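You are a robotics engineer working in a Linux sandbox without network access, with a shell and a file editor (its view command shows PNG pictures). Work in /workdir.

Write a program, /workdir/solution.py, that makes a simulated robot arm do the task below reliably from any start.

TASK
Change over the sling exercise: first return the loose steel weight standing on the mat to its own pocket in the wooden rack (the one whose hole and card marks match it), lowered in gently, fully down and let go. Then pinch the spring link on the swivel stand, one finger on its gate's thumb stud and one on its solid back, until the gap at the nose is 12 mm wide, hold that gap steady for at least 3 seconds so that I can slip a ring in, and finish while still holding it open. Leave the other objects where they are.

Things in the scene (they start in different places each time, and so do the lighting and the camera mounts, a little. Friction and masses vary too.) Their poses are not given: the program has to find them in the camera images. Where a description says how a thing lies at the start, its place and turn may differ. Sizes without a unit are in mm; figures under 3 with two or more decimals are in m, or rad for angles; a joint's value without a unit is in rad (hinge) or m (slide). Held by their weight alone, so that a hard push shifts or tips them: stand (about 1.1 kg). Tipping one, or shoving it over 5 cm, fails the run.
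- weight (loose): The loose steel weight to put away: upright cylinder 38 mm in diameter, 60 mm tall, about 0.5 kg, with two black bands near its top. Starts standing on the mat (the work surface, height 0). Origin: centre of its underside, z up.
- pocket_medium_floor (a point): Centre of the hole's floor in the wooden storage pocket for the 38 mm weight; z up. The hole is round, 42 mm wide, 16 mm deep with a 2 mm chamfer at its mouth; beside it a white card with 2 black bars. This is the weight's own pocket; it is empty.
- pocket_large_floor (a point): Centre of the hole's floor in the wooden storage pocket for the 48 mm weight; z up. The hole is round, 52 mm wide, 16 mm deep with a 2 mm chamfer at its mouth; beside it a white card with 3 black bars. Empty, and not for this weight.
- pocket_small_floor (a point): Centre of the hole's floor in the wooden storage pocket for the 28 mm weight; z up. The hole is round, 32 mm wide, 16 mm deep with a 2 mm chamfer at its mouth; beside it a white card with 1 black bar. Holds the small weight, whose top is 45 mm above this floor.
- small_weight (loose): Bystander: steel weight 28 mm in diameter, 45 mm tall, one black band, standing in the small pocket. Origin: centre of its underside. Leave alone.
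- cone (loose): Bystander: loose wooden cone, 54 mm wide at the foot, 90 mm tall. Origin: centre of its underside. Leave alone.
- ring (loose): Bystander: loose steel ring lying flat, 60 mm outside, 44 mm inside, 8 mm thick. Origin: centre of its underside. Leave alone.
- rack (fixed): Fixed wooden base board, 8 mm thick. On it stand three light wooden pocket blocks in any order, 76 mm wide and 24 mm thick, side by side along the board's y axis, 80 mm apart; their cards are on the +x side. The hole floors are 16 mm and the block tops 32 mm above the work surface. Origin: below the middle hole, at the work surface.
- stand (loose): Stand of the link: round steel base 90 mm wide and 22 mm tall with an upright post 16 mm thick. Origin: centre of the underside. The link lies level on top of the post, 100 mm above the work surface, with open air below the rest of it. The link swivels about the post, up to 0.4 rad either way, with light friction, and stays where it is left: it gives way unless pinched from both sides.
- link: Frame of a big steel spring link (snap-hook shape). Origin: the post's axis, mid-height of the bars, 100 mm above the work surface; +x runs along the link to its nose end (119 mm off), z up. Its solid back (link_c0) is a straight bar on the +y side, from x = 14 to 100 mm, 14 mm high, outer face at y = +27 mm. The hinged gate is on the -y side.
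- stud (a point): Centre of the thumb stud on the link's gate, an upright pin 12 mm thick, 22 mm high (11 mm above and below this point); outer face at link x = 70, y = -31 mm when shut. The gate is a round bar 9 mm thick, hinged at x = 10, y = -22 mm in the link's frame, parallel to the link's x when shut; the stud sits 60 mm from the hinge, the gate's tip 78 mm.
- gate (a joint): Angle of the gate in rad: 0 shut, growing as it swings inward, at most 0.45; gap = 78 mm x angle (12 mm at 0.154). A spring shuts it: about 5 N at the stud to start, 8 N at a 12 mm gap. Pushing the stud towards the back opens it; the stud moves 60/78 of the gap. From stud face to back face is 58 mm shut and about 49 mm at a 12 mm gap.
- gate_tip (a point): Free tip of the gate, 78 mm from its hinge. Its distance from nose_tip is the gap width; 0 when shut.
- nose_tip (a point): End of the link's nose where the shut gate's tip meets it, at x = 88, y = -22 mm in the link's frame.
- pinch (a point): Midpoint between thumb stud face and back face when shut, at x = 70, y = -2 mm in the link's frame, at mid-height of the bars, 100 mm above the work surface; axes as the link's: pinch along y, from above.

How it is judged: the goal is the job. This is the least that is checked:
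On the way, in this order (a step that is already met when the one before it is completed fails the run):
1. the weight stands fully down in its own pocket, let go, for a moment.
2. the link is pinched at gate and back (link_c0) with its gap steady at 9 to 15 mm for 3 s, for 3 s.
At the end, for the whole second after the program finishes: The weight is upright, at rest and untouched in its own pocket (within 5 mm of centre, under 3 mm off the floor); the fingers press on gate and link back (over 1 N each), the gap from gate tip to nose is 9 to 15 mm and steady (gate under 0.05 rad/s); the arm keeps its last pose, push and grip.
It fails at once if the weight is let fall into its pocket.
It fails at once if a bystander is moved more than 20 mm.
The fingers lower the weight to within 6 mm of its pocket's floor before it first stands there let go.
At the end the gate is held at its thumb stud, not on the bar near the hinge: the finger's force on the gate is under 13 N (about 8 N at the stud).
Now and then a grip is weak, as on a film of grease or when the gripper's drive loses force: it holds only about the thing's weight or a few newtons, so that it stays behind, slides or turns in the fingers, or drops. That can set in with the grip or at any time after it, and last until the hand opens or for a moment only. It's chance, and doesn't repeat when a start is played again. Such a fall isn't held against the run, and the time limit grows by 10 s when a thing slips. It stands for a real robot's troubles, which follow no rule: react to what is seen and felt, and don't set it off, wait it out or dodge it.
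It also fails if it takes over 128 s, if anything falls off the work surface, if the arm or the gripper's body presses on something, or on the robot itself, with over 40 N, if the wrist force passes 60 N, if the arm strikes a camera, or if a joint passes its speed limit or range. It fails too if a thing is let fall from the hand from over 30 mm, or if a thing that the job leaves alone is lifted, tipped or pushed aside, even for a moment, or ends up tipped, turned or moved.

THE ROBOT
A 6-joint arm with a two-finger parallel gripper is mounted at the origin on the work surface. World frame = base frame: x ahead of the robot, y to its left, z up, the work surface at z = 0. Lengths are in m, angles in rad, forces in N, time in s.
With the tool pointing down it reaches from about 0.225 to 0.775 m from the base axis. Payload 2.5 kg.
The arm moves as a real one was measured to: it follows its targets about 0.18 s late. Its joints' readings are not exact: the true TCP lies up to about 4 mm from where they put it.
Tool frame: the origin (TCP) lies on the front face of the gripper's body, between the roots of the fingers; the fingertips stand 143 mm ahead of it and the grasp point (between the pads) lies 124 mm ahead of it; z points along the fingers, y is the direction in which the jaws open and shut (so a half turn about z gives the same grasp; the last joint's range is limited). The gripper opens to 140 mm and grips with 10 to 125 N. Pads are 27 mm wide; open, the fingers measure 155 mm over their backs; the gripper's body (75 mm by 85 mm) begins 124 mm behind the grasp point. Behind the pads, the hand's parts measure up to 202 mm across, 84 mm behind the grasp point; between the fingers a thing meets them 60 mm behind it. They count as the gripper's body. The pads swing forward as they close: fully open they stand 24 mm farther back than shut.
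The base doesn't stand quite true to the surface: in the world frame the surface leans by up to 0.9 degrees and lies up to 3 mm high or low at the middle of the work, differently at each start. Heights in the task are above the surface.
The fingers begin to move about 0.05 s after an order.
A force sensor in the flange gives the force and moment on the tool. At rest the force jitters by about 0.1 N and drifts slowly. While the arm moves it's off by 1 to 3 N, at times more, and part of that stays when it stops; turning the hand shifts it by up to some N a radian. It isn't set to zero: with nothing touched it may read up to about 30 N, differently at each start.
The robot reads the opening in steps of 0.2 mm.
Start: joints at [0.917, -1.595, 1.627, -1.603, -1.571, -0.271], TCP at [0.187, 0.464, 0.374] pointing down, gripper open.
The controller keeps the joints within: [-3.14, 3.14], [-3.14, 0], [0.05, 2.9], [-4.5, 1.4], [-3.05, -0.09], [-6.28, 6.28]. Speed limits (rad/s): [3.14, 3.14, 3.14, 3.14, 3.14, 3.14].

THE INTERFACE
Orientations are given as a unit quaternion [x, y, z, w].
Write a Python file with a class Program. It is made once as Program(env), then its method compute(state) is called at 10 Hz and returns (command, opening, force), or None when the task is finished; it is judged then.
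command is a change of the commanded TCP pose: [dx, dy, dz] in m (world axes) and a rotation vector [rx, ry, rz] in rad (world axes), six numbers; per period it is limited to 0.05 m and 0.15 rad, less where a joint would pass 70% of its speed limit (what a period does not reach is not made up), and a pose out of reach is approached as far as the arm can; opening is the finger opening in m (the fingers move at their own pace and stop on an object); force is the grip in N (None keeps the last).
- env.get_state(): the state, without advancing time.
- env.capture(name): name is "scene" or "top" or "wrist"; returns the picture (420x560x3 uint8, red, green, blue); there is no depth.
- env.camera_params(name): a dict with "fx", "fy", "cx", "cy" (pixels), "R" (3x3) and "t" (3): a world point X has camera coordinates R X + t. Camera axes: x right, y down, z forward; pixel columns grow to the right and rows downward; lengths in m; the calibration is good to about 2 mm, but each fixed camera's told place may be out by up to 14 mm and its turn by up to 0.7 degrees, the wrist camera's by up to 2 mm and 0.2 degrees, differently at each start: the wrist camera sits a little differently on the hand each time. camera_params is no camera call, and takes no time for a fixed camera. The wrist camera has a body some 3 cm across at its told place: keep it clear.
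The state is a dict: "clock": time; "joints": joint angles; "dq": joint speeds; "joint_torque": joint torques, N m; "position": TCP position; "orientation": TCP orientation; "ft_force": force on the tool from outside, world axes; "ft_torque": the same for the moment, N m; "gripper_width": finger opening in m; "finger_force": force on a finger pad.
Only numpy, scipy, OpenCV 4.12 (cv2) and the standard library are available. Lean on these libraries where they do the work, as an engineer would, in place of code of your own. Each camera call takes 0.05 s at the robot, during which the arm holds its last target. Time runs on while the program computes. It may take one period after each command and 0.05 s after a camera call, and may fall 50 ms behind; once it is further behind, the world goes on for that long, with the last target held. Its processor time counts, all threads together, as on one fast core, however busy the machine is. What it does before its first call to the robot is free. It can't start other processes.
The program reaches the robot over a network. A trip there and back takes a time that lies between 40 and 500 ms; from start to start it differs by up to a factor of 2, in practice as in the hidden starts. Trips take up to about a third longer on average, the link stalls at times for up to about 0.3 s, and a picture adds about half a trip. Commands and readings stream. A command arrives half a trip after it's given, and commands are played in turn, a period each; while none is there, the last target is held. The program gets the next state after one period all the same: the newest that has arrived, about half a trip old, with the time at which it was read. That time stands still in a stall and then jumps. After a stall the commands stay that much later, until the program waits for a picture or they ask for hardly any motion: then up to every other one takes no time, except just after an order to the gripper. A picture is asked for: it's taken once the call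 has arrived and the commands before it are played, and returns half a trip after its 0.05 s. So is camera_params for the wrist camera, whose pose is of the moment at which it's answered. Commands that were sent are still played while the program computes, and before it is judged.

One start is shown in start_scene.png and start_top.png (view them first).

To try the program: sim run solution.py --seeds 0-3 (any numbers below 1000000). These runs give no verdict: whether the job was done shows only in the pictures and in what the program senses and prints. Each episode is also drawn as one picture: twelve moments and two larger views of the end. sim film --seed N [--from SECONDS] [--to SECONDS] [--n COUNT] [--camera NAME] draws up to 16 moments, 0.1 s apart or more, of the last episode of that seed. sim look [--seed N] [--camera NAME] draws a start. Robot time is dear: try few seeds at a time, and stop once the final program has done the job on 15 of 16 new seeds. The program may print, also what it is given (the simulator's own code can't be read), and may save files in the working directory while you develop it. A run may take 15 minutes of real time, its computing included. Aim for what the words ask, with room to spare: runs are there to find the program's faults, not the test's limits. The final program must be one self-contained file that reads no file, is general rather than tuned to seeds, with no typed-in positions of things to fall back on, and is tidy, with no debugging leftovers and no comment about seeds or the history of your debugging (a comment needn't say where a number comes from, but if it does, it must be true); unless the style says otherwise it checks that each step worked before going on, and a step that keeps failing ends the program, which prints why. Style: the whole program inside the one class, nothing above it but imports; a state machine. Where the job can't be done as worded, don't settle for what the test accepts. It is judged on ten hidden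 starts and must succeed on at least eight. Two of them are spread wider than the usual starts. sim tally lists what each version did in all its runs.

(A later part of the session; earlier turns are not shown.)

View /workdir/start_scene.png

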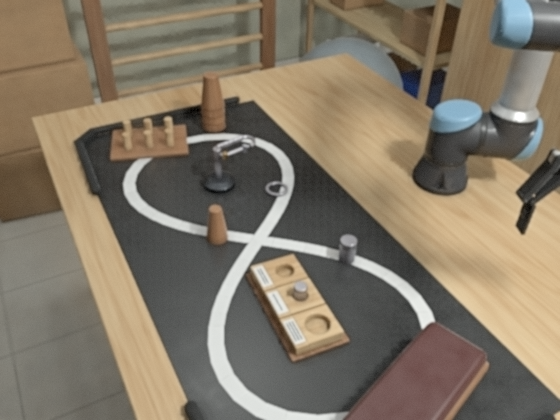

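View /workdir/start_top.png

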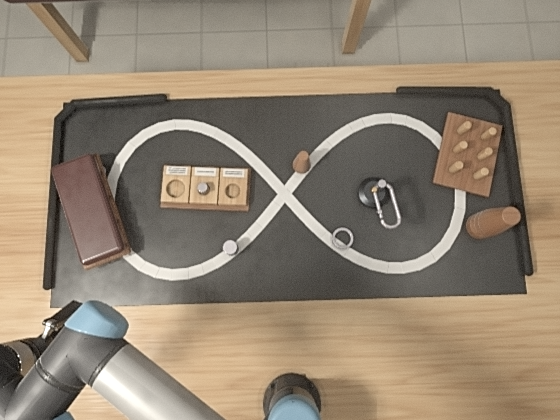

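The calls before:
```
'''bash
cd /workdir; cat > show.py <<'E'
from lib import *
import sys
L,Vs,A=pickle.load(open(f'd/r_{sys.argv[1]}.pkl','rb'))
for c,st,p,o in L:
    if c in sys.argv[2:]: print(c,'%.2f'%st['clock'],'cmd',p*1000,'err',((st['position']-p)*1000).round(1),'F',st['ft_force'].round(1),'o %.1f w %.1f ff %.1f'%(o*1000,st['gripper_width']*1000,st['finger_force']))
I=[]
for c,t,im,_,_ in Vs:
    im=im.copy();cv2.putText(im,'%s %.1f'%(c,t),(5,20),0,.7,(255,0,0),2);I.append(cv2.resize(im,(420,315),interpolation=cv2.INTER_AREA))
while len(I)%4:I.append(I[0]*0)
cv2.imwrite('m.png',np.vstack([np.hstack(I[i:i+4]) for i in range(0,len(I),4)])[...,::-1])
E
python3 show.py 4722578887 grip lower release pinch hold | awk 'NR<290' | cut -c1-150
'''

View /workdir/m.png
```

```text
grip 12.38 cmd [444.0164 104.9653 255.6127] err [-0.2  0.1  4.4] F [ 9.3 -2.3 -8.7] o 68.0 w 139.9 ff 0.0
grip 13.21 cmd [444.0491 104.8958 246.8382] err [-0.1  0.1 13.2] F [ 9.8 -2.6 -8.8] o 68.0 w 139.9 ff 0.0
grip 13.29 cmd [444.0818 104.8263 238.0636] err [-0.1  0.2 21.9] F [ 9.5 -2.4 -8.7] o 68.0 w 139.9 ff 0.0
grip 13.39 cmd [444.1145 104.7568 229.2891] err [-0.1  0.2 30.7] F [10.  -2.6 -8.7] o 68.0 w 139.9 ff 0.0
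grip 13.48 cmd [444.1308 104.7221 224.9018] err [-0.1  0.3 35.1] F [ 9.5 -2.4 -8.9] o 68.0 w 139.9 ff 0.0
grip 13.60 cmd [444.1308 104.7221 224.9018] err [-0.1  0.3 35.1] F [ 9.4 -2.7 -8.7] o 68.0 w 139.9 ff 0.0
grip 13.70 cmd [444.1308 104.7221 224.9018] err [-0.1  0.3 34.2] F [10.1 -3.  -9. ] o 68.0 w 119.7 ff 0.0
grip 13.79 cmd [444.1308 104.7221 224.9018] err [-0.   0.2 30.9] F [ 9.9 -3.4 -8.1] o 68.0 w 96.8 ff 0.0
grip 13.89 cmd [444.1308 104.7221 224.9018] err [ 0.   0.2 24.3] F [10.1 -2.4 -8.6] o 68.0 w 71.9 ff 0.0
grip 13.91 cmd [444.1308 104.7221 224.9018] err [ 0.   0.2 23.1] F [ 9.7 -3.4 -8. ] o 68.0 w 69.2 ff 0.0
grip 14.01 cmd [444.1308 104.7221 224.9018] err [ 0.1  0.1 15. ] F [10.4 -3.1 -8.5] o 68.0 w 68.1 ff 0.0
grip 14.12 cmd [444.1308 104.7221 224.9018] err [0.  0.1 6.5] F [10.2 -2.8 -9.1] o 68.0 w 68.1 ff 0.0
grip 14.28 cmd [444.1308 104.7221 224.9018] err [-0.   0.   1.4] F [10.  -3.4 -8.7] o 68.0 w 68.1 ff 0.0
grip 14.38 cmd [444.1308 104.7221 224.9018] err [-0.   0.   0.5] F [10.  -3.4 -8.4] o 68.0 w 68.1 ff 0.0
grip 14.48 cmd [444.1308 104.7221 223.6518] err [-0.   0.   1.4] F [10.1 -3.6 -8.6] o 68.0 w 68.1 ff 0.0
grip 14.58 cmd [444.1308 104.7221 221.1518] err [-0.   0.   3.8] F [10.3 -3.3 -8.9] o 68.0 w 68.1 ff 0.0
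grip 14.68 cmd [444.1308 104.7221 217.4018] err [-0.  -0.   7.5] F [ 9.9 -3.4 -8.8] o 68.0 w 68.1 ff 0.0
grip 14.81 cmd [444.1308 104.7221 212.4018] err [-0.   0.  12.5] F [10.5 -3.6 -8.7] o 68.0 w 68.1 ff 0.0
grip 14.91 cmd [444.1308 104.7221 207.4018] err [-0.   0.  17.5] F [10.  -3.4 -8.7] o 68.0 w 68.1 ff 0.0
grip 15.01 cmd [444.1308 104.7221 202.4018] err [-0.  -0.  22.5] F [ 9.8 -3.6 -8.4] o 68.0 w 68.1 ff 0.0
grip 15.11 cmd [444.1308 104.7221 197.4018] err [ 0.   0.  27.2] F [10.1 -3.5 -8.6] o 68.0 w 68.1 ff 0.0
grip 15.18 cmd [444.1308 104.7221 192.4018] err [ 0.   0.  31.6] F [ 9.8 -3.6 -8. ] o 68.0 w 68.1 ff 0.0
grip 15.31 cmd [444.1308 104.7221 187.4018] err [ 0.   0.  33.8] F [10.2 -3.8 -8.5] o 68.0 w 68.1 ff 0.0
grip 15.40 cmd [444.1308 104.7221 182.4018] err [ 0.   0.  35.7] F [10.  -3.5 -8.7] o 68.0 w 68.1 ff 0.0
grip 15.50 cmd [444.1308 104.7221 177.4018] err [ 0.   0.  36.3] F [10.1 -3.8 -8.4] o 68.0 w 68.1 ff 0.0
grip 15.60 cmd [444.1308 104.7221 173.6518] err [ 0.   0.  35.3] F [10.7 -4.1 -8.4] o 68.0 w 68.1 ff 0.0
grip 15.65 cmd [444.1308 104.7221 171.1518] err [ 0.   0.  35.3] F [11.5 -3.7 -9.2] o 68.0 w 68.1 ff 0.0
grip 15.75 cmd [444.1308 104.7221 169.9018] err [ 0.   0.  31.6] F [11.  -3.4 -8.9] o 68.0 w 68.1 ff 0.0
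grip 15.91 cmd [444.1308 104.7221 169.9018] err [ 0.  -0.  23.7] F [ 9.9 -2.1 -9. ] o 68.0 w 68.1 ff 0.0
grip 16.01 cmd [444.1308 104.7221 169.9018] err [ 0.  -0.  18.7] F [ 9.9 -2.8 -7.9] o 68.0 w 68.1 ff 0.0
grip 16.04 cmd [444.1308 104.7221 169.9018] err [ 0.   0.  17.1] F [10.7 -4.  -8.4] o 68.0 w 68.1 ff 0.0
grip 16.20 cmd [444.1308 104.7221 169.9018] err [ 0.  -0.   9.4] F [10.4 -3.8 -9. ] o 68.0 w 68.1 ff 0.0
grip 16.29 cmd [444.1308 104.7221 169.9018] err [0.  0.  5.8] F [10.  -3.5 -8.6] o 68.0 w 68.1 ff 0.0
grip 16.39 cmd [444.1308 104.7221 169.9018] err [-0.  -0.   2.8] F [ 9.5 -3.6 -8.6] o 68.0 w 68.1 ff 0.0
grip 16.45 cmd [444.1308 104.7221 169.9018] err [-0.   0.   1.7] F [10.3 -3.3 -9.2] o 68.0 w 68.1 ff 0.0
grip 16.57 cmd [444.1308 104.7221 169.9018] err [-0.  -0.   0.5] F [10.7 -3.  -9. ] o 68.0 w 68.1 ff 0.0
grip 16.68 cmd [444.1308 104.7221 169.9018] err [-0.   0.   0.1] F [10.3 -2.7 -9.3] o 44.0 w 68.1 ff 0.0
grip 16.79 cmd [444.1308 104.7221 169.9018] err [-0.  0.  0.] F [10.3 -3.2 -9.5] o 44.0 w 68.1 ff 0.0
grip 16.89 cmd [444.1308 104.7221 169.9018] err [-0.  0.  0.] F [10.7 -3.1 -9.2] o 44.0 w 68.1 ff 0.0
grip 16.99 cmd [444.1308 104.7221 169.9018] err [-0.  0.  0.] F [10.5 -3.1 -8.9] o 44.0 w 68.1 ff 0.0
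grip 17.05 cmd [444.1308 104.7221 169.9018] err [-0.  0.  0.] F [10.6 -3.1 -9.1] o 44.0 w 68.1 ff 0.0
grip 17.20 cmd [444.1308 104.7221 169.9018] err [-0.  0.  0.] F [10.6 -3.2 -8.9] o 44.0 w 68.1 ff 0.0
grip 17.30 cmd [444.1308 104.7221 169.9018] err [-0.  0.  0.] F [10.4 -3.3 -9.2] o 44.0 w 47.7 ff 0.0
grip 17.41 cmd [444.1308 104.7221 169.9018] err [0. 0. 0.] F [10.9 -2.9 -9.2] o 20.0 w 44.0 ff 0.0
grip 17.51 cmd [444.1308 104.7221 169.9018] err [0. 0. 0.] F [10.6 -3.4 -9. ] o 20.0 w 44.0 ff 0.0
grip 17.55 cmd [444.1308 104.7221 169.9018] err [-0.  0. -0.] F [10.8 -3.  -9.2] o 20.0 w 44.0 ff 0.0
grip 17.70 cmd [444.1308 104.7221 169.9018] err [-0.  0.  0.] F [10.7 -3.  -9.1] o 20.0 w 44.0 ff 0.0
grip 17.78 cmd [444.1308 104.7221 169.9018] err [-0. -0.  0.] F [10.6 -3.1 -9.1] o 20.0 w 44.0 ff 0.0
grip 17.90 cmd [444.1308 104.7221 169.9018] err [ 0. -0.  0.] F [10.4 -2.9 -8.9] o 20.0 w 44.0 ff 0.0
grip 18.00 cmd [444.1308 104.7221 169.9018] err [0.2 0.1 0.3] F [ 9.9 -1.7 -3.4] o 20.0 w 36.4 ff 39.2
grip 18.07 cmd [444.1308 104.7221 169.9018] err [0.1 0.1 0.3] F [10.  -2.  -3.7] o 20.0 w 36.4 ff 39.2
grip 18.20 cmd [444.1308 104.7221 169.9018] err [0.1 0.1 0.3] F [ 9.9 -1.9 -4. ] o 20.0 w 36.4 ff 39.2
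grip 18.28 cmd [444.1308 104.7221 169.9018] err [0.1 0.1 0.3] F [10.2 -1.9 -4.2] o 20.0 w 36.4 ff 39.2
lower 30.15 cmd [635.4288  71.7296 215.7516] err [-0.2  0.  -0.1] F [  9.5  -3.7 -15. ] o 20.0 w 36.3 ff 39.6
lower 31.04 cmd [635.4288  71.7296 214.6266] err [-0.2  0.   1. ] F [  9.8  -3.5 -15.1] o 20.0 w 36.3 ff 39.6
lower 31.13 cmd [635.4288  71.7296 212.9391] err [-0.2  0.   2.7] F [  9.5  -3.5 -15.1] o 20.0 w 36.3 ff 39.6
lower 31.24 cmd [635.4288  71.7296 210.6891] err [-0.2  0.   5. ] F [  9.8  -3.2 -15.2] o 20.0 w 36.3 ff 39.6
lower 31.32 cmd [635.4288  71.7296 209.0016] err [-0.2  0.   6.6] F [  9.6  -3.4 -15.2] o 20.0 w 36.3 ff 39.6
lower 31.45 cmd [635.4288  71.7296 207.8766] err [-0.2  0.   7.7] F [ 10.   -3.5 -14.8] o 20.0 w 36.3 ff 39.6
lower 31.54 cmd [635.4288  71.7296 207.3141] err [-0.2  0.   8.1] F [  9.7  -3.3 -14.5] o 20.0 w 36.3 ff 39.6
lower 31.63 cmd [635.4288  71.7296 207.3141] err [-0.2  0.   7.6] F [  9.7  -3.4 -14.6] o 20.0 w 36.3 ff 39.6
lower 31.76 cmd [635.4288  71.7296 207.3141] err [-0.2  0.   6.1] F [  9.6  -2.9 -14.6] o 20.0 w 36.3 ff 39.6
lower 31.82 cmd [635.4288  71.7296 207.3141] err [-0.2  0.   5.1] F [ 10.5  -3.2 -14.1] o 20.0 w 36.3 ff 39.6
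lower 31.82 cmd [635.4288  71.7296 207.3141] err [-0.2  0.   5.1] F [ 10.5  -3.2 -14.1] o 20.0 w 36.3 ff 39.6
lower 32.03 cmd [635.4288  71.7296 207.3141] err [-0.2  0.   1.4] F [ 10.7  -2.9 -14.5] o 20.0 w 36.3 ff 39.6
lower 32.10 cmd [635.4288  71.7296 207.3141] err [-0.3  0.   0.6] F [ 10.5  -3.1 -15. ] o 20.0 w 36.3 ff 39.6
lower 32.27 cmd [635.4288  71.7296 207.3141] err [-0.3  0.  -0.4] F [  9.9  -3.3 -14.4] o 20.0 w 36.3 ff 39.6
lower 32.37 cmd [635.4288  71.7296 207.3141] err [-0.2  0.  -0.6] F [  9.8  -2.9 -14.4] o 20.0 w 36.3 ff 39.6
lower 32.46 cmd [635.4288  71.7296 207.3141] err [-0.2  0.  -0.6] F [ 10.2  -2.9 -14.5] o 20.0 w 36.3 ff 39.6
lower 32.55 cmd [635.4288  71.7296 207.3141] err [-0.2  0.  -0.7] F [ 10.2  -3.2 -14.7] o 20.0 w 36.3 ff 39.6
lower 32.65 cmd [635.4288  71.7296 207.3141] err [-0.2  0.  -0.7] F [ 10.3  -3.3 -14.5] o 20.0 w 36.3 ff 39.6
lower 32.72 cmd [635.4288  71.7296 207.3141] err [-0.2  0.  -0.7] F [ 10.1  -3.1 -14.8] o 20.0 w 36.3 ff 39.6
lower 32.78 cmd [635.4288  71.7296 207.3141] err [-0.2  0.  -0.7] F [ 10.1  -3.3 -14.4] o 20.0 w 36.3 ff 39.6
lower 32.87 cmd [635.4288  71.7296 207.3141] err [-0.2  0.  -0.7] F [ 10.7  -3.  -14.3] o 20.0 w 36.3 ff 39.6
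lower 33.02 cmd [635.4288  71.7296 207.3141] err [-0.2  0.  -0.7] F [  9.8  -3.  -14.6] o 20.0 w 36.3 ff 39.6
lower 33.16 cmd [635.4288  71.7296 207.3141] err [-0.2  0.  -0.7] F [ 10.4  -2.9 -14.7] o 20.0 w 36.3 ff 39.6
lower 33.25 cmd [635.4288  71.7296 207.3141] err [-0.2  0.  -0.7] F [ 10.2  -2.9 -14.3] o 20.0 w 36.3 ff 39.6
lower 33.36 cmd [635.4288  71.7296 207.3141] err [-0.2  0.  -0.7] F [ 10.2  -3.2 -14.6] o 20.0 w 36.3 ff 39.6
lower 33.45 cmd [635.4288  71.7296 207.3141] err [-0.2  0.  -0.7] F [ 10.   -2.9 -14.4] o 20.0 w 36.3 ff 39.6
lower 33.57 cmd [635.4288  71.7296 207.3141] err [-0.2  0.  -0.7] F [ 10.3  -2.9 -14.5] o 20.0 w 36.3 ff 39.6
lower 33.65 cmd [635.4288  71.7296 206.8526] err [-0.2  0.  -0.2] F [ 10.2  -2.9 -14.3] o 20.0 w 36.3 ff 39.6
lower 33.67 cmd [635.4288  71.7296 206.391 ] err [-0.2  0.   0.2] F [ 10.4  -3.4 -14.2] o 20.0 w 36.3 ff 39.6
lower 33.77 cmd [635.4288  71.7296 205.9295] err [-0.2  0.   0.7] F [ 10.3  -3.1 -14.6] o 20.0 w 36.3 ff 39.6
lower 33.96 cmd [635.4288  71.7296 205.468 ] err [-0.2  0.   1.2] F [ 10.3  -3.3 -14.5] o 20.0 w 36.3 ff 39.6
lower 34.04 cmd [635.4288  71.7296 205.0064] err [-0.2  0.   1.6] F [ 10.4  -3.2 -14.5] o 20.0 w 36.3 ff 39.6
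lower 34.14 cmd [635.4288  71.7296 204.5449] err [-0.2  0.   2.1] F [ 10.2  -3.5 -14.4] o 20.0 w 36.3 ff 39.6
lower 34.23 cmd [635.4288  71.7296 204.0833] err [-0.2  0.   2.5] F [ 10.3  -3.4 -14.4] o 20.0 w 36.3 ff 39.6
lower 34.34 cmd [635.4288  71.7296 203.6218] err [-0.2  0.   2.7] F [ 10.9  -3.  -14.5] o 20.0 w 36.3 ff 39.6
lower 34.39 cmd [635.4288  71.7296 203.1603] err [-0.2  0.   2.9] F [ 10.4  -3.4 -14.6] o 20.0 w 36.3 ff 39.6
lower 34.54 cmd [635.4288  71.7296 202.6987] err [-0.2  0.   2.7] F [ 10.3  -2.9 -13.8] o 20.0 w 36.3 ff 39.6
lower 34.64 cmd [635.4288  71.7296 202.2372] err [-0.2  0.   2.7] F [ 10.6  -3.3 -14.1] o 20.0 w 36.3 ff 39.6
lower 34.77 cmd [635.4288  71.7296 201.7756] err [-0.2  0.   2.6] F [ 10.5  -2.9 -14.2] o 20.0 w 36.3 ff 39.6
lower 34.87 cmd [635.4288  71.7296 201.3141] err [-0.2  0.   2.7] F [ 10.5  -3.1 -14.1] o 20.0 w 36.3 ff 39.6
lower 34.96 cmd [635.4288  71.7296 200.4141] err [-0.2  0.   3.3] F [ 10.8  -3.6 -14.5] o 20.0 w 36.3 ff 39.6
lower 35.07 cmd [635.4288  71.7296 199.5141] err [-0.2  0.   3.7] F [ 10.6  -3.1 -14.7] o 20.0 w 36.3 ff 39.6
lower 35.16 cmd [635.4288  71.7296 198.6141] err [-0.3  0.   4.2] F [ 10.9  -3.4 -15. ] o 20.0 w 36.3 ff 39.6
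lower 35.26 cmd [635.4288  71.7296 197.7141] err [-0.2  0.   4.6] F [ 10.4  -3.6 -14.7] o 20.0 w 36.3 ff 39.6
lower 35.35 cmd [635.4288  71.7296 196.8141] err [-0.2  0.   5.1] F [ 10.4  -3.3 -14.3] o 20.0 w 36.3 ff 39.6
lower 35.42 cmd [635.4288  71.7296 195.9141] err [-0.3  0.   5.7] F [ 10.1  -3.6 -15. ] o 20.0 w 36.3 ff 39.6
lower 35.57 cmd [635.4288  71.7296 195.0141] err [-0.2  0.   5.9] F [ 10.1  -3.8 -14.7] o 20.0 w 36.3 ff 39.6
lower 35.64 cmd [635.4288  71.7296 194.1141] err [-0.2  0.   6.2] F [ 10.9  -3.5 -14.7] o 20.0 w 36.3 ff 39.6
lower 35.69 cmd [635.4288  71.7296 193.2141] err [-0.3  0.   6.7] F [ 10.6  -3.5 -14.7] o 20.0 w 36.3 ff 39.6
lower 35.86 cmd [635.4288  71.7296 192.3141] err [-0.2  0.   6.2] F [  9.3  -3.6 -14.6] o 20.0 w 36.3 ff 39.6
lower 35.97 cmd [635.4288  71.7296 192.0178] err [-0.3  0.   5.5] F [ 10.   -3.5 -14.1] o 20.0 w 36.3 ff 39.6
lower 36.02 cmd [635.4288  71.7296 191.7215] err [-0.2  0.   5.4] F [  9.8  -3.7 -13.8] o 20.0 w 36.3 ff 39.6
lower 36.12 cmd [635.4288  71.7296 191.4252] err [-0.3  0.   4.8] F [ 10.3  -3.4 -13.9] o 20.0 w 36.3 ff 39.6
lower 36.26 cmd [635.4288  71.7296 191.1289] err [-0.3  0.   3.8] F [ 10.2  -3.1 -14.8] o 20.0 w 36.3 ff 39.6
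lower 36.35 cmd [635.4288  71.7296 190.8326] err [-0.3  0.   3.3] F [  9.9  -3.5 -14.7] o 20.0 w 36.3 ff 39.6
lower 36.44 cmd [635.4288  71.7296 190.5363] err [-0.3  0.   2.8] F [  9.9  -2.9 -14.9] o 20.0 w 36.3 ff 39.6
lower 36.57 cmd [635.4288  71.7296 190.24  ] err [-0.3  0.   2. ] F [ 10.1  -2.8 -14.5] o 20.0 w 36.3 ff 39.6
lower 36.63 cmd [635.4288  71.7296 189.9437] err [-0.3  0.   1.9] F [  9.8  -2.8 -14.4] o 20.0 w 36.3 ff 39.6
lower 36.71 cmd [635.4288  71.7296 189.6474] err [-0.3  0.   1.8] F [  9.6  -2.9 -14.8] o 20.0 w 36.3 ff 39.6
lower 36.81 cmd [635.4288  71.7296 189.3511] err [-0.3  0.   1.8] F [  9.9  -3.3 -14.6] o 20.0 w 36.3 ff 39.6
lower 36.97 cmd [635.4288  71.7296 189.0548] err [-0.3  0.   1.6] F [ 10.1  -2.9 -14.5] o 20.0 w 36.3 ff 39.6
lower 37.05 cmd [635.4288  71.7296 188.7586] err [-0.3  0.   1.6] F [ 10.3  -3.  -14.7] o 20.0 w 36.3 ff 39.6
lower 37.17 cmd [635.4288  71.7296 188.4623] err [-0.3  0.   1.6] F [ 10.3  -3.1 -14.4] o 20.0 w 36.3 ff 39.6
lower 37.26 cmd [635.4288  71.7296 188.166 ] err [-0.3  0.   1.6] F [ 10.5  -3.4 -13.9] o 20.0 w 36.3 ff 39.6
lower 37.34 cmd [635.4288  71.7296 187.8697] err [-0.3  0.   1.6] F [ 10.5  -3.5 -14.4] o 20.0 w 36.3 ff 39.6
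lower 37.47 cmd [635.4288  71.7296 187.5734] err [-0.3  0.   1.6] F [ 10.7  -3.2 -14.2] o 20.0 w 36.3 ff 39.6
lower 37.55 cmd [635.4288  71.7296 187.2771] err [-0.3  0.   1.6] F [ 10.9  -3.8 -14.5] o 20.0 w 36.3 ff 39.6
lower 37.65 cmd [635.4288  71.7296 186.9808] err [-0.3  0.   1.6] F [ 10.4  -3.9 -14. ] o 20.0 w 36.3 ff 39.6
lower 37.75 cmd [635.4288  71.7296 186.6845] err [-0.3  0.   1.6] F [ 10.6  -4.3 -14.3] o 20.0 w 36.3 ff 39.6
lower 37.82 cmd [635.4288  71.7296 186.3882] err [-0.3  0.   1.7] F [ 10.3  -3.8 -14.3] o 20.0 w 36.3 ff 39.6
lower 37.91 cmd [635.4288  71.7296 186.0919] err [-0.3  0.   1.8] F [ 10.2  -4.1 -14.2] o 20.0 w 36.3 ff 39.6
lower 38.07 cmd [635.4288  71.7296 185.7956] err [-0.3  0.   1.6] F [  9.9  -3.2 -14.6] o 20.0 w 36.3 ff 39.6
lower 38.14 cmd [635.4288  71.7296 185.4993] err [-0.3  0.   1.7] F [ 10.   -3.7 -14.7] o 20.0 w 36.3 ff 39.6
lower 38.24 cmd [635.4288  71.7296 185.203 ] err [-0.2  0.   1.8] F [  9.7  -4.3 -10.8] o 20.0 w 36.3 ff 39.7
lower 38.36 cmd [635.3914  71.7373 185.641 ] err [-0.1  0.   1.3] F [ 9.1 -4.  -7.8] o 20.0 w 36.3 ff 40.1
lower 38.45 cmd [635.354   71.7451 186.0789] err [-0.   0.   0.8] F [ 8.4 -3.8 -5.5] o 20.0 w 36.3 ff 40.3
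lower 38.56 cmd [635.3166  71.7528 186.5169] err [0.1 0.  0.3] F [ 8.  -4.1 -2.6] o 20.0 w 36.3 ff 40.6
lower 38.62 cmd [635.2792  71.7605 186.9549] err [ 0.2 -0.  -0.1] F [ 7.2 -4.2 -1.1] o 20.0 w 36.3 ff 40.8
lower 38.72 cmd [635.2792  71.7605 186.9549] err [ 0.2 -0.  -0.2] F [ 6.6 -3.3  2.1] o 20.0 w 36.3 ff 41.0
lower 38.86 cmd [635.2792  71.7605 186.9549] err [ 0.3 -0.  -0.2] F [ 5.6 -3.8  5.5] o 20.0 w 36.4 ff 41.4
lower 38.89 cmd [635.2792  71.7605 186.9549] err [ 0.3 -0.  -0.3] F [ 5.8 -4.   6.4] o 20.0 w 36.4 ff 41.4
lower 38.99 cmd [635.2792  71.7605 186.9549] err [ 0.3 -0.  -0.3] F [ 5.7 -3.3  6.1] o 20.0 w 36.4 ff 41.4
lower 39.14 cmd [635.2792  71.7605 186.9549] err [ 0.3 -0.  -0.2] F [ 8.7 -3.   0.4] o 20.0 w 36.3 ff 41.1
release 39.24 cmd [635.2792  71.7605 186.9549] err [ 0.2 -0.  -0.1] F [10.8 -3.2 -4.4] o 58.0 w 36.3 ff 40.6
release 39.33 cmd [635.2792  71.7605 186.9549] err [ 0.2  0.  -0.1] F [12.1 -2.9 -8.6] o 58.0 w 36.3 ff 40.2
release 39.45 cmd [635.2792  71.7605 186.9549] err [ 0.1  0.  -0. ] F [11.8 -3.3 -9.3] o 58.0 w 36.3 ff 40.1
release 39.53 cmd [635.2792  71.7605 186.9549] err [ 0.1  0.  -0. ] F [12.  -3.2 -9.7] o 58.0 w 36.3 ff 40.1
< truncated lines 141-151 >
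release 40.77 cmd [573.1174  81.8403 255.    ] err [ 62.4 -10.1 -38.3] F [10.1 -3.  -8.9] o 140.0 w 58.0 ff 0.0
release 40.86 cmd [559.3037  84.0803 258.3333] err [ 76.1 -12.3 -33.8] F [ 9.6 -2.7 -8.7] o 140.0 w 58.0 ff 0.0
release 40.94 cmd [552.3968  85.2003 260.    ] err [ 83.  -13.4 -29. ] F [ 9.5 -3.2 -8.7] o 140.0 w 58.0 ff 0.0
release 41.06 cmd [552.3968  85.2003 260.    ] err [ 82.  -13.3 -22.8] F [10.6 -3.1 -9.2] o 140.0 w 74.1 ff 0.0
release 41.17 cmd [552.3968  85.2003 260.    ] err [ 76.2 -12.4 -19.4] F [11.6 -3.3 -9.8] o 140.0 w 101.1 ff 0.0
release 41.27 cmd [552.3968  85.2003 260.    ] err [ 64.8 -10.6 -15.9] F [11.4 -3.3 -8.8] o 140.0 w 126.2 ff 0.0
release 41.37 cmd [552.3968  85.2003 260.    ] err [ 48.   -7.8 -11.4] F [10.7 -3.2 -9.5] o 140.0 w 139.9 ff 0.0
release 41.47 cmd [552.3968  85.2003 260.    ] err [29.9 -4.8 -6.8] F [10.6 -3.4 -9.7] o 140.0 w 139.9 ff 0.0
release 41.55 cmd [552.3968  85.2003 260.    ] err [17.2 -2.7 -3.7] F [ 9.4 -2.6 -8.1] o 140.0 w 139.9 ff 0.0
release 41.66 cmd [552.3968  85.2003 260.    ] err [ 6.5 -1.  -1.2] F [ 9.8 -2.6 -9.2] o 140.0 w 139.9 ff 0.0
release 41.76 cmd [552.3968  85.2003 260.    ] err [ 2.3 -0.3 -0.3] F [10.3 -2.6 -8.8] o 140.0 w 139.9 ff 0.0
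release 41.85 cmd [552.3968  85.2003 260.    ] err [ 0.9 -0.1 -0.1] F [ 9.9 -3.3 -9.3] o 140.0 w 139.9 ff 0.0
release 41.92 cmd [552.3968  85.2003 260.    ] err [ 0.4 -0.  -0. ] F [11.  -3.5 -8.7] o 140.0 w 139.9 ff 0.0
release 42.06 cmd [559.2476  84.2203 260.    ] err [-6.8  1.   0. ] F [11.  -3.7 -8.9] o 140.0 w 139.9 ff 0.0
release 42.88 cmd [572.949   82.2602 260.    ] err [-20.6   2.9   0. ] F [11.  -3.7 -9.2] o 140.0 w 139.9 ff 0.0
release 42.98 cmd [593.5012  79.3202 260.    ] err [-41.1   5.9   0. ] F [11.2 -3.8 -9. ] o 140.0 w 139.9 ff 0.0
release 43.08 cmd [614.0533  76.3802 260.    ] err [-61.7   8.8   0. ] F [10.9 -3.8 -9.2] o 140.0 w 139.9 ff 0.0
release 43.17 cmd [627.7548  74.4202 260.    ] err [-75.4  10.8   0. ] F [11.4 -4.  -9.2] o 140.0 w 139.9 ff 0.0
release 43.22 cmd [634.6055  73.4402 260.    ] err [-82.2  11.8   0. ] F [11.  -3.8 -9. ] o 140.0 w 139.9 ff 0.0
release 43.32 cmd [634.6055  73.4402 260.    ] err [-81.8  11.7   0. ] F [10.1 -3.5 -9.1] o 140.0 w 139.9 ff 0.0
release 43.47 cmd [634.6055  73.4402 260.    ] err [-74.1  10.6   0.2] F [ 9.8 -3.3 -9.2] o 140.0 w 139.9 ff 0.0
release 43.57 cmd [634.6055  73.4402 260.    ] err [-61.6   8.9   0.4] F [ 9.8 -3.2 -9.1] o 140.0 w 139.9 ff 0.0
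release 43.63 cmd [634.6055  73.4402 260.    ] err [-50.4   7.3   0.5] F [ 9.7 -3.5 -8.5] o 140.0 w 139.9 ff 0.0
release 43.75 cmd [634.6055  73.4402 260.    ] err [-29.4   4.2   0.4] F [ 9.5 -3.  -8.4] o 140.0 w 139.9 ff 0.0
release 43.85 cmd [634.6055  73.4402 260.    ] err [-14.8   2.1   0.2] F [10.2 -3.2 -8.7] o 140.0 w 139.9 ff 0.0
release 43.88 cmd [634.6055  73.4402 260.    ] err [-12.    1.7   0.2] F [11.6 -4.  -9. ] o 140.0 w 139.9 ff 0.0
release 44.08 cmd [634.6055  73.4402 260.    ] err [-1.6  0.2 -0.1] F [10.  -3.8 -9.1] o 140.0 w 139.9 ff 0.0
release 44.17 cmd [634.6055  73.4402 260.    ] err [-0.5  0.1 -0. ] F [10.3 -2.8 -8.9] o 140.0 w 139.9 ff 0.0
pinch 54.56 cmd [ 529.784  -290.6681  224.8574] err [-0.   0.   0.1] F [ 9.3  1.7 -8.1] o 64.0 w 82.0 ff 0.0
pinch 54.64 cmd [ 529.784  -290.6681  224.8574] err [-0.   0.   0.1] F [ 9.3  1.5 -7.9] o 64.0 w 82.0 ff 0.0
pinch 54.72 cmd [ 529.784  -290.6681  224.8574] err [-0.  0.  0.] F [ 9.1  1.6 -8.1] o 64.0 w 82.0 ff 0.0
pinch 54.86 cmd [ 529.784  -290.6681  224.8574] err [-0.  0.  0.] F [ 9.5  1.7 -8.2] o 64.0 w 82.0 ff 0.0
pinch 54.96 cmd [ 529.784  -290.6681  224.8574] err [-0.  0.  0.] F [ 9.1  1.6 -7.7] o 64.0 w 82.0 ff 0.0
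pinch 55.03 cmd [ 529.784  -290.6681  224.8574] err [0. 0. 0.] F [ 9.1  2.  -8. ] o 64.0 w 82.0 ff 0.0
pinch 55.13 cmd [ 529.784  -290.6681  224.8574] err [-0.  0.  0.] F [ 9.1  1.1 -8.3] o 64.0 w 72.0 ff 0.0
pinch 55.20 cmd [ 529.784  -290.6681  224.8574] err [-0.  0.  0.] F [ 9.2  1.5 -8.1] o 63.3 w 64.1 ff 0.0
pinch 55.35 cmd [ 529.784  -290.6681  224.8574] err [-0.  0.  0.] F [ 8.9  1.6 -8.3] o 62.6 w 64.1 ff 0.0
pinch 55.46 cmd [ 529.784  -290.6681  224.8574] err [-0.  0.  0.] F [ 9.2  1.7 -8.2] o 61.9 w 64.1 ff 0.0
pinch 55.55 cmd [ 529.784  -290.6681  224.8574] err [-0.  0.  0.] F [ 9.3  1.5 -7.9] o 61.2 w 64.1 ff 0.0
pinch 55.65 cmd [ 529.784  -290.6681  224.8574] err [-0.  0.  0.] F [ 9.3  1.5 -8.4] o 60.5 w 64.1 ff 0.0
pinch 55.75 cmd [ 529.784  -290.6681  224.8574] err [-0.  0.  0.] F [ 9.1  1.6 -8.5] o 59.8 w 64.1 ff 0.0
pinch 55.83 cmd [ 529.784  -290.6681  224.8574] err [-0.  0. -0.] F [ 9.4  1.3 -8.4] o 59.2 w 63.3 ff 0.0
pinch 55.96 cmd [ 529.784  -290.6681  224.8574] err [-0.  0.  0.] F [ 9.   1.7 -8.5] o 58.5 w 62.6 ff 0.0
pinch 56.02 cmd [ 529.8163 -290.7789  224.8574] err [-0.   0.1  0. ] F [ 8.9  1.3 -8.3] o 57.8 w 62.0 ff 0.0
pinch 56.12 cmd [ 529.9131 -291.1112  224.8574] err [-0.1  0.4  0. ] F [ 9.5  1.4 -7.9] o 57.1 w 61.4 ff 0.0
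pinch 56.22 cmd [ 530.0099 -291.4436  224.8574] err [-0.2  0.8  0. ] F [ 8.9  1.7 -8.3] o 56.4 w 60.6 ff 0.0
pinch 56.33 cmd [ 530.1067 -291.7759  224.8574] err [-0.3  1.1  0. ] F [ 9.   1.3 -8.3] o 55.7 w 59.9 ff 0.0
pinch 56.45 cmd [ 530.2036 -292.1082  224.8574] err [-0.4  1.5 -0. ] F [ 8.8  1.7 -8. ] o 55.0 w 59.1 ff 0.2
pinch 56.56 cmd [ 530.3004 -292.4406  224.8574] err [-0.5  1.8  0. ] F [ 9.   1.8 -7.5] o 54.3 w 58.5 ff 0.2
pinch 56.63 cmd [ 530.3972 -292.7729  224.8574] err [-0.6  2.1  0. ] F [ 8.6  1.8 -7.5] o 53.6 w 57.9 ff 2.7
pinch 56.73 cmd [ 530.4941 -293.1052  224.8574] err [-0.7  2.3  0.1] F [ 8.4  1.3 -6.7] o 52.9 w 57.2 ff 5.1
pinch 56.83 cmd [ 530.5909 -293.4376  224.8574] err [-0.8  2.4  0.1] F [ 7.5  1.3 -5.7] o 52.2 w 56.6 ff 5.3
pinch 56.92 cmd [ 530.6877 -293.7699  224.8574] err [-0.8  2.5  0.2] F [ 7.6  1.  -5.2] o 51.5 w 56.0 ff 5.5
pinch 57.05 cmd [ 530.7845 -294.1022  224.8574] err [-0.8  2.5  0.2] F [ 6.4  2.5 -3.6] o 50.8 w 55.2 ff 5.1
pinch 57.16 cmd [ 530.8814 -294.4346  224.8574] err [-0.8  2.5  0.3] F [ 6.5  2.8 -3. ] o 50.2 w 54.5 ff 5.3
pinch 57.25 cmd [ 530.9782 -294.7669  224.8574] err [-0.8  2.5  0.4] F [ 6.7  2.6 -2.6] o 49.5 w 53.9 ff 5.5
pinch 57.34 cmd [ 531.075  -295.0992  224.8574] err [-0.7  2.5  0.4] F [ 6.5  1.9 -2.2] o 48.8 w 53.1 ff 5.8
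pinch 57.43 cmd [ 531.075  -295.0992  224.8574] err [-0.6  2.2  0.5] F [ 7.   2.9 -2.1] o 48.8 w 52.5 ff 6.0
pinch 57.56 cmd [ 531.075  -295.0992  224.8574] err [-0.5  1.8  0.5] F [ 6.8  2.9 -1.4] o 48.8 w 51.8 ff 6.0
pinch 57.62 cmd [ 531.075  -295.0992  224.8574] err [-0.4  1.5  0.6] F [ 6.9  1.6 -1.9] o 48.8 w 51.2 ff 6.5
pinch 57.73 cmd [ 531.075  -295.0992  224.8574] err [-0.3  1.2  0.6] F [ 7.   2.  -1.4] o 48.8 w 50.4 ff 6.7
pinch 57.83 cmd [ 531.075  -295.0992  224.8574] err [-0.2  0.8  0.7] F [ 7.   2.1 -0.6] o 48.8 w 49.8 ff 6.9
pinch 57.97 cmd [ 531.075  -295.0992  224.8574] err [-0.1  0.4  0.7] F [ 7.2  3.  -0.4] o 48.8 w 49.0 ff 6.8
pinch 57.99 cmd [ 531.075  -295.0992  224.8574] err [-0.   0.3  0.7] F [ 7.1  2.9 -0.4] o 48.8 w 49.0 ff 6.7
pinch 58.08 cmd [ 531.075  -295.0992  224.8574] err [0.  0.1 0.7] F [ 7.5  3.2 -0.3] o 48.8 w 49.0 ff 6.8
pinch 58.22 cmd [ 531.075  -295.0992  224.8574] err [0.1 0.  0.7] F [ 7.5  3.1 -0.5] o 48.8 w 49.0 ff 6.8
pinch 58.34 cmd [ 531.075  -295.0992  224.8574] err [ 0.1 -0.   0.7] F [ 7.3  3.2 -0.6] o 48.8 w 49.0 ff 6.8
pinch 58.42 cmd [ 531.141  -295.3258  224.8574] err [0.1 0.2 0.7] F [ 7.5  3.3 -0.6] o 48.3 w 49.0 ff 6.8
pinch 59.27 cmd [ 531.207  -295.5523  224.8574] err [-0.   0.4  0.7] F [ 7.4  3.1 -0.3] o 47.8 w 49.0 ff 6.8
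pinch 59.36 cmd [ 531.207  -295.5523  224.8574] err [0.  0.4 0.7] F [ 7.4  3.2 -0.2] o 47.8 w 49.0 ff 6.8
pinch 59.41 cmd [ 531.207  -295.5523  224.8574] err [-0.   0.4  0.7] F [ 7.6  3.3 -0.4] o 47.8 w 49.0 ff 6.8
pinch 59.56 cmd [ 531.207  -295.5523  224.8574] err [-0.   0.4  0.7] F [ 7.4  3.2 -0.7] o 47.8 w 49.0 ff 6.8
pinch 59.67 cmd [ 531.207  -295.5523  224.8574] err [0.  0.3 0.7] F [ 8.3  2.2 -0.8] o 47.8 w 48.7 ff 7.3
pinch 59.77 cmd [ 531.207  -295.5523  224.8574] err [0.1 0.2 0.8] F [ 7.8  1.9 -1. ] o 47.8 w 48.2 ff 7.7
pinch 59.87 cmd [ 531.207  -295.5523  224.8574] err [0.1 0.1 0.8] F [ 8.   2.6 -0.3] o 47.8 w 48.2 ff 7.3
pinch 59.97 cmd [ 531.207  -295.5523  224.8574] err [ 0.1 -0.   0.8] F [ 7.5  2.5 -0.2] o 47.8 w 48.2 ff 7.1
pinch 60.05 cmd [ 531.207  -295.5523  224.8574] err [ 0.1 -0.   0.8] F [ 8.   2.8 -0.3] o 47.8 w 48.2 ff 7.0
pinch 60.12 cmd [ 531.207  -295.5523  224.8574] err [ 0.1 -0.   0.8] F [ 7.5  3.  -0. ] o 47.8 w 48.2 ff 7.0
pinch 60.23 cmd [ 531.207  -295.5523  224.8574] err [ 0.1 -0.   0.8] F [ 7.8  2.7 -0.2] o 47.8 w 48.2 ff 7.0
hold 60.36 cmd [ 531.207  -295.5523  224.8574] err [ 0.1 -0.   0.8] F [ 7.9  2.8 -0.1] o 47.8 w 48.2 ff 7.0
hold 61.17 cmd [ 531.207  -295.5523  224.8574] err [ 0.1 -0.   0.8] F [ 7.6  3.  -0. ] o 47.8 w 48.2 ff 7.0
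hold 61.31 cmd [ 531.207  -295.5523  224.8574] err [ 0.1 -0.   0.8] F [ 7.5  3.3 -0.1] o 47.8 w 48.2 ff 7.0
hold 61.38 cmd [ 531.207  -295.5523  224.8574] err [ 0.1 -0.   0.8] F [7.5 2.7 0. ] o 47.8 w 48.2 ff 7.0
hold 61.51 cmd [ 531.207  -295.5523  224.8574] err [ 0.1 -0.   0.8] F [ 7.7  2.5 -0.3] o 47.8 w 48.2 ff 7.0
hold 61.60 cmd [ 531.207  -295.5523  224.8574] err [ 0.1 -0.   0.8] F [ 8.2  2.7 -0.1] o 47.8 w 48.2 ff 7.0
hold 61.66 cmd [ 531.207  -295.5523  224.8574] err [ 0.1 -0.   0.8] F [ 7.7  2.8 -0.3] o 47.8 w 48.2 ff 7.0
hold 61.77 cmd [ 531.207  -295.5523  224.8574] err [ 0.1 -0.   0.8] F [ 7.7  2.7 -0.3] o 47.8 w 48.2 ff 7.0
hold 61.90 cmd [ 531.207  -295.5523  224.8574] err [ 0.1 -0.   0.8] F [ 7.7  2.9 -0.1] o 47.8 w 48.2 ff 7.0
hold 62.00 cmd [ 531.207  -295.5523  224.8574] err [ 0.1 -0.1  0.8] F [ 7.9  3.  -0.1] o 47.8 w 48.2 ff 7.0
hold 62.09 cmd [ 531.207  -295.5523  224.8574] err [ 0.1 -0.   0.8] F [8.1 2.7 0. ] o 47.8 w 48.2 ff 7.0
hold 62.17 cmd [ 531.207  -295.5523  224.8574] err [ 0.1 -0.   0.8] F [ 7.5  2.9 -0. ] o 47.8 w 48.2 ff 7.0
hold 62.28 cmd [ 531.207  -295.5523  224.8574] err [ 0.1 -0.   0.8] F [7.6 2.8 0. ] o 47.8 w 48.2 ff 7.0
hold 62.39 cmd [ 531.207  -295.5523  224.8574] err [ 0.1 -0.1  0.8] F [ 7.8  2.9 -0.3] o 47.8 w 48.2 ff 7.0
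hold 62.50 cmd [ 531.207  -295.5523  224.8574] err [ 0.1 -0.   0.8] F [ 8.2  2.9 -0.1] o 47.8 w 48.2 ff 7.0
hold 62.59 cmd [ 531.207  -295.5523  224.8574] err [ 0.1 -0.   0.8] F [7.8 2.9 0.3] o 47.8 w 48.2 ff 7.0
hold 62.61 cmd [ 531.207  -295.5523  224.8574] err [ 0.1 -0.   0.8] F [ 7.8  2.9 -0.1] o 47.8 w 48.2 ff 7.0
hold 62.71 cmd [ 531.207  -295.5523  224.8574] err [ 0.1 -0.   0.8] F [ 7.7  2.9 -0.4] o 47.8 w 48.2 ff 7.0
hold 62.88 cmd [ 531.207  -295.5523  224.8574] err [ 0.1 -0.   0.8] F [ 7.7  2.7 -0.3] o 47.8 w 48.2 ff 7.0
hold 62.97 cmd [ 531.207  -295.5523  224.8574] err [ 0.1 -0.   0.8] F [ 7.7  3.2 -0.2] o 47.8 w 48.2 ff 7.0
hold 63.06 cmd [ 531.207  -295.5523  224.8574] err [ 0.1 -0.   0.8] F [7.5 2.9 0.1] o 47.8 w 48.2 ff 7.0
hold 63.19 cmd [ 531.207  -295.5523  224.8574] err [ 0.1 -0.   0.8] F [ 7.9  3.1 -0. ] o 47.8 w 48.2 ff 7.0
hold 63.24 cmd [ 531.207  -295.5523  224.8574] err [ 0.1 -0.   0.8] F [ 7.6  2.7 -0.2] o 47.8 w 48.2 ff 7.0
hold 63.40 cmd [ 531.207  -295.5523  224.8574] err [ 0.1 -0.   0.8] F [ 7.9  3.2 -0.1] o 47.8 w 48.2 ff 7.0
hold 63.49 cmd [ 531.207  -295.5523  224.8574] err [ 0.1 -0.   0.8] F [ 7.8  2.7 -0.3] o 47.8 w 48.2 ff 7.0
hold 63.58 cmd [ 531.207  -295.5523  224.8574] err [ 0.1 -0.   0.8] F [ 7.5  3.  -0.3] o 47.8 w 48.2 ff 7.0
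hold 63.68 cmd [ 531.207  -295.5523  224.8574] err [ 0.1 -0.   0.8] F [ 7.7  2.8 -0. ] o 47.8 w 48.2 ff 7.0
hold 63.81 cmd [ 531.207  -295.5523  224.8574] err [ 0.1 -0.   0.8] F [ 7.8  2.9 -0.7] o 47.8 w 48.2 ff 7.0
hold 63.90 cmd [ 531.207  -295.5523  224.8574] err [ 0.1 -0.   0.8] F [ 7.9  3.1 -0.2] o 47.8 w 48.2 ff 7.0
hold 63.96 cmd [ 531.207  -295.5523  224.8574] err [ 0.1 -0.   0.8] F [ 7.7  2.8 -0.3] o 47.8 w 48.2 ff 7.0
hold 64.06 cmd [ 531.207  -295.5523  224.8574] err [ 0.1 -0.   0.8] F [ 7.7  2.8 -0.1] o 47.8 w 48.2 ff 7.0
hold 64.14 cmd [ 531.207  -295.5523  224.8574] err [ 0.1 -0.   0.8] F [ 7.4  3.  -0.1] o 47.8 w 48.2 ff 7.0
hold 64.27 cmd [ 531.207  -295.5523  224.8574] err [ 0.1 -0.   0.8] F [ 7.7  3.  -0.3] o 47.8 w 48.2 ff 7.0
hold 64.37 cmd [ 531.207  -295.5523  224.8574] err [ 0.1 -0.   0.8] F [ 7.4  3.  -0.1] o 47.8 w 48.2 ff 7.0
hold 64.50 cmd [ 531.207  -295.5523  224.8574] err [ 0.1 -0.   0.8] F [ 7.3  2.9 -0.1] o 47.8 w 48.2 ff 7.0
hold 64.61 cmd [ 531.207  -295.5523  224.8574] err [ 0.1 -0.   0.8] F [7.8 2.7 0.1] o 47.8 w 48.2 ff 7.0
hold 64.70 cmd [ 531.207  -295.5523  224.8574] err [ 0.1 -0.   0.8] F [ 7.9  2.6 -0.1] o 47.8 w 48.2 ff 7.0
hold 64.79 cmd [ 531.207  -295.5523  224.8574] err [ 0.1 -0.   0.8] F [7.7 2.6 0.2] o 47.8 w 48.2 ff 7.0
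hold 64.89 cmd [ 531.207  -295.5523  224.8574] err [ 0.1 -0.   0.8] F [ 7.7  3.  -0. ] o 47.8 w 48.2 ff 7.0
hold 64.95 cmd [ 531.207  -295.5523  224.8574] err [ 0.1 -0.1  0.8] F [7.5 2.7 0.3] o 47.8 w 48.2 ff 7.0
hold 65.01 cmd [ 531.207  -295.5523  224.8574] err [ 0.1 -0.   0.8] F [ 7.4  2.7 -0.1] o 47.8 w 48.2 ff 7.0
hold 65.15 cmd [ 531.207  -295.5523  224.8574] err [ 0.1 -0.   0.8] F [ 7.7  2.7 -0. ] o 47.8 w 48.2 ff 7.0
hold 65.28 cmd [ 531.207  -295.5523  224.8574] err [ 0.1 -0.   0.8] F [ 7.9  2.6 -0.3] o 47.8 w 48.2 ff 7.0
hold 65.41 cmd [ 531.207  -295.5523  224.8574] err [ 0.1 -0.   0.8] F [7.5 2.7 0.1] o 47.8 w 48.2 ff 7.0
hold 65.47 cmd [ 531.207  -295.5523  224.8574] err [ 0.1 -0.   0.8] F [ 7.6  2.9 -0.1] o 47.8 w 48.2 ff 7.0
hold 65.57 cmd [ 531.207  -295.5523  224.8574] err [ 0.1 -0.   0.8] F [7.5 2.8 0.2] o 47.8 w 48.2 ff 7.0
hold 65.57 cmd [ 531.207  -295.5523  224.8574] err [ 0.1 -0.   0.8] F [7.5 2.8 0.2] o 47.8 w 48.2 ff 7.0
hold 65.71 cmd [ 531.207  -295.5523  224.8574] err [ 0.1 -0.   0.8] F [7.5 2.8 0.2] o 47.8 w 48.2 ff 7.0
hold 65.81 cmd [ 531.207  -295.5523  224.8574] err [ 0.1 -0.   0.8] F [7.7 2.6 0.1] o 47.8 w 48.2 ff 7.0
hold 65.97 cmd [ 531.207  -295.5523  224.8574] err [ 0.1 -0.   0.8] F [7.5 2.9 0. ] o 47.8 w 48.2 ff 7.0
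hold 66.07 cmd [ 531.207  -295.5523  224.8574] err [ 0.1 -0.   0.8] F [7.7 2.8 0. ] o 47.8 w 48.2 ff 7.0
hold 66.17 cmd [ 531.207  -295.5523  224.8574] err [ 0.1 -0.   0.8] F [ 7.6  2.6 -0. ] o 47.8 w 48.2 ff 7.0
hold 66.30 cmd [ 531.207  -295.5523  224.8574] err [ 0.1 -0.1  0.8] F [7.7 3.  0. ] o 47.8 w 48.2 ff 7.0
hold 66.37 cmd [ 531.207  -295.5523  224.8574] err [ 0.1 -0.   0.8] F [ 7.8  2.8 -0.4] o 47.8 w 48.2 ff 7.0
hold 66.50 cmd [ 531.207  -295.5523  224.8574] err [ 0.1 -0.   0.8] F [ 7.9  2.3 -0.1] o 47.8 w 48.2 ff 7.0
hold 66.60 cmd [ 531.207  -295.5523  224.8574] err [ 0.1 -0.   0.8] F [7.8 2.7 0. ] o 47.8 w 48.2 ff 7.0
hold 66.69 cmd [ 531.207  -295.5523  224.8574] err [ 0.1 -0.   0.8] F [8.  2.7 0.3] o 47.8 w 48.2 ff 7.0
hold 66.78 cmd [ 531.207  -295.5523  224.8574] err [ 0.1 -0.   0.8] F [ 7.7  2.9 -0. ] o 47.8 w 48.2 ff 7.0
hold 66.91 cmd [ 531.207  -295.5523  224.8574] err [ 0.1 -0.   0.8] F [ 7.7  2.8 -0.3] o 47.8 w 48.2 ff 7.0
```

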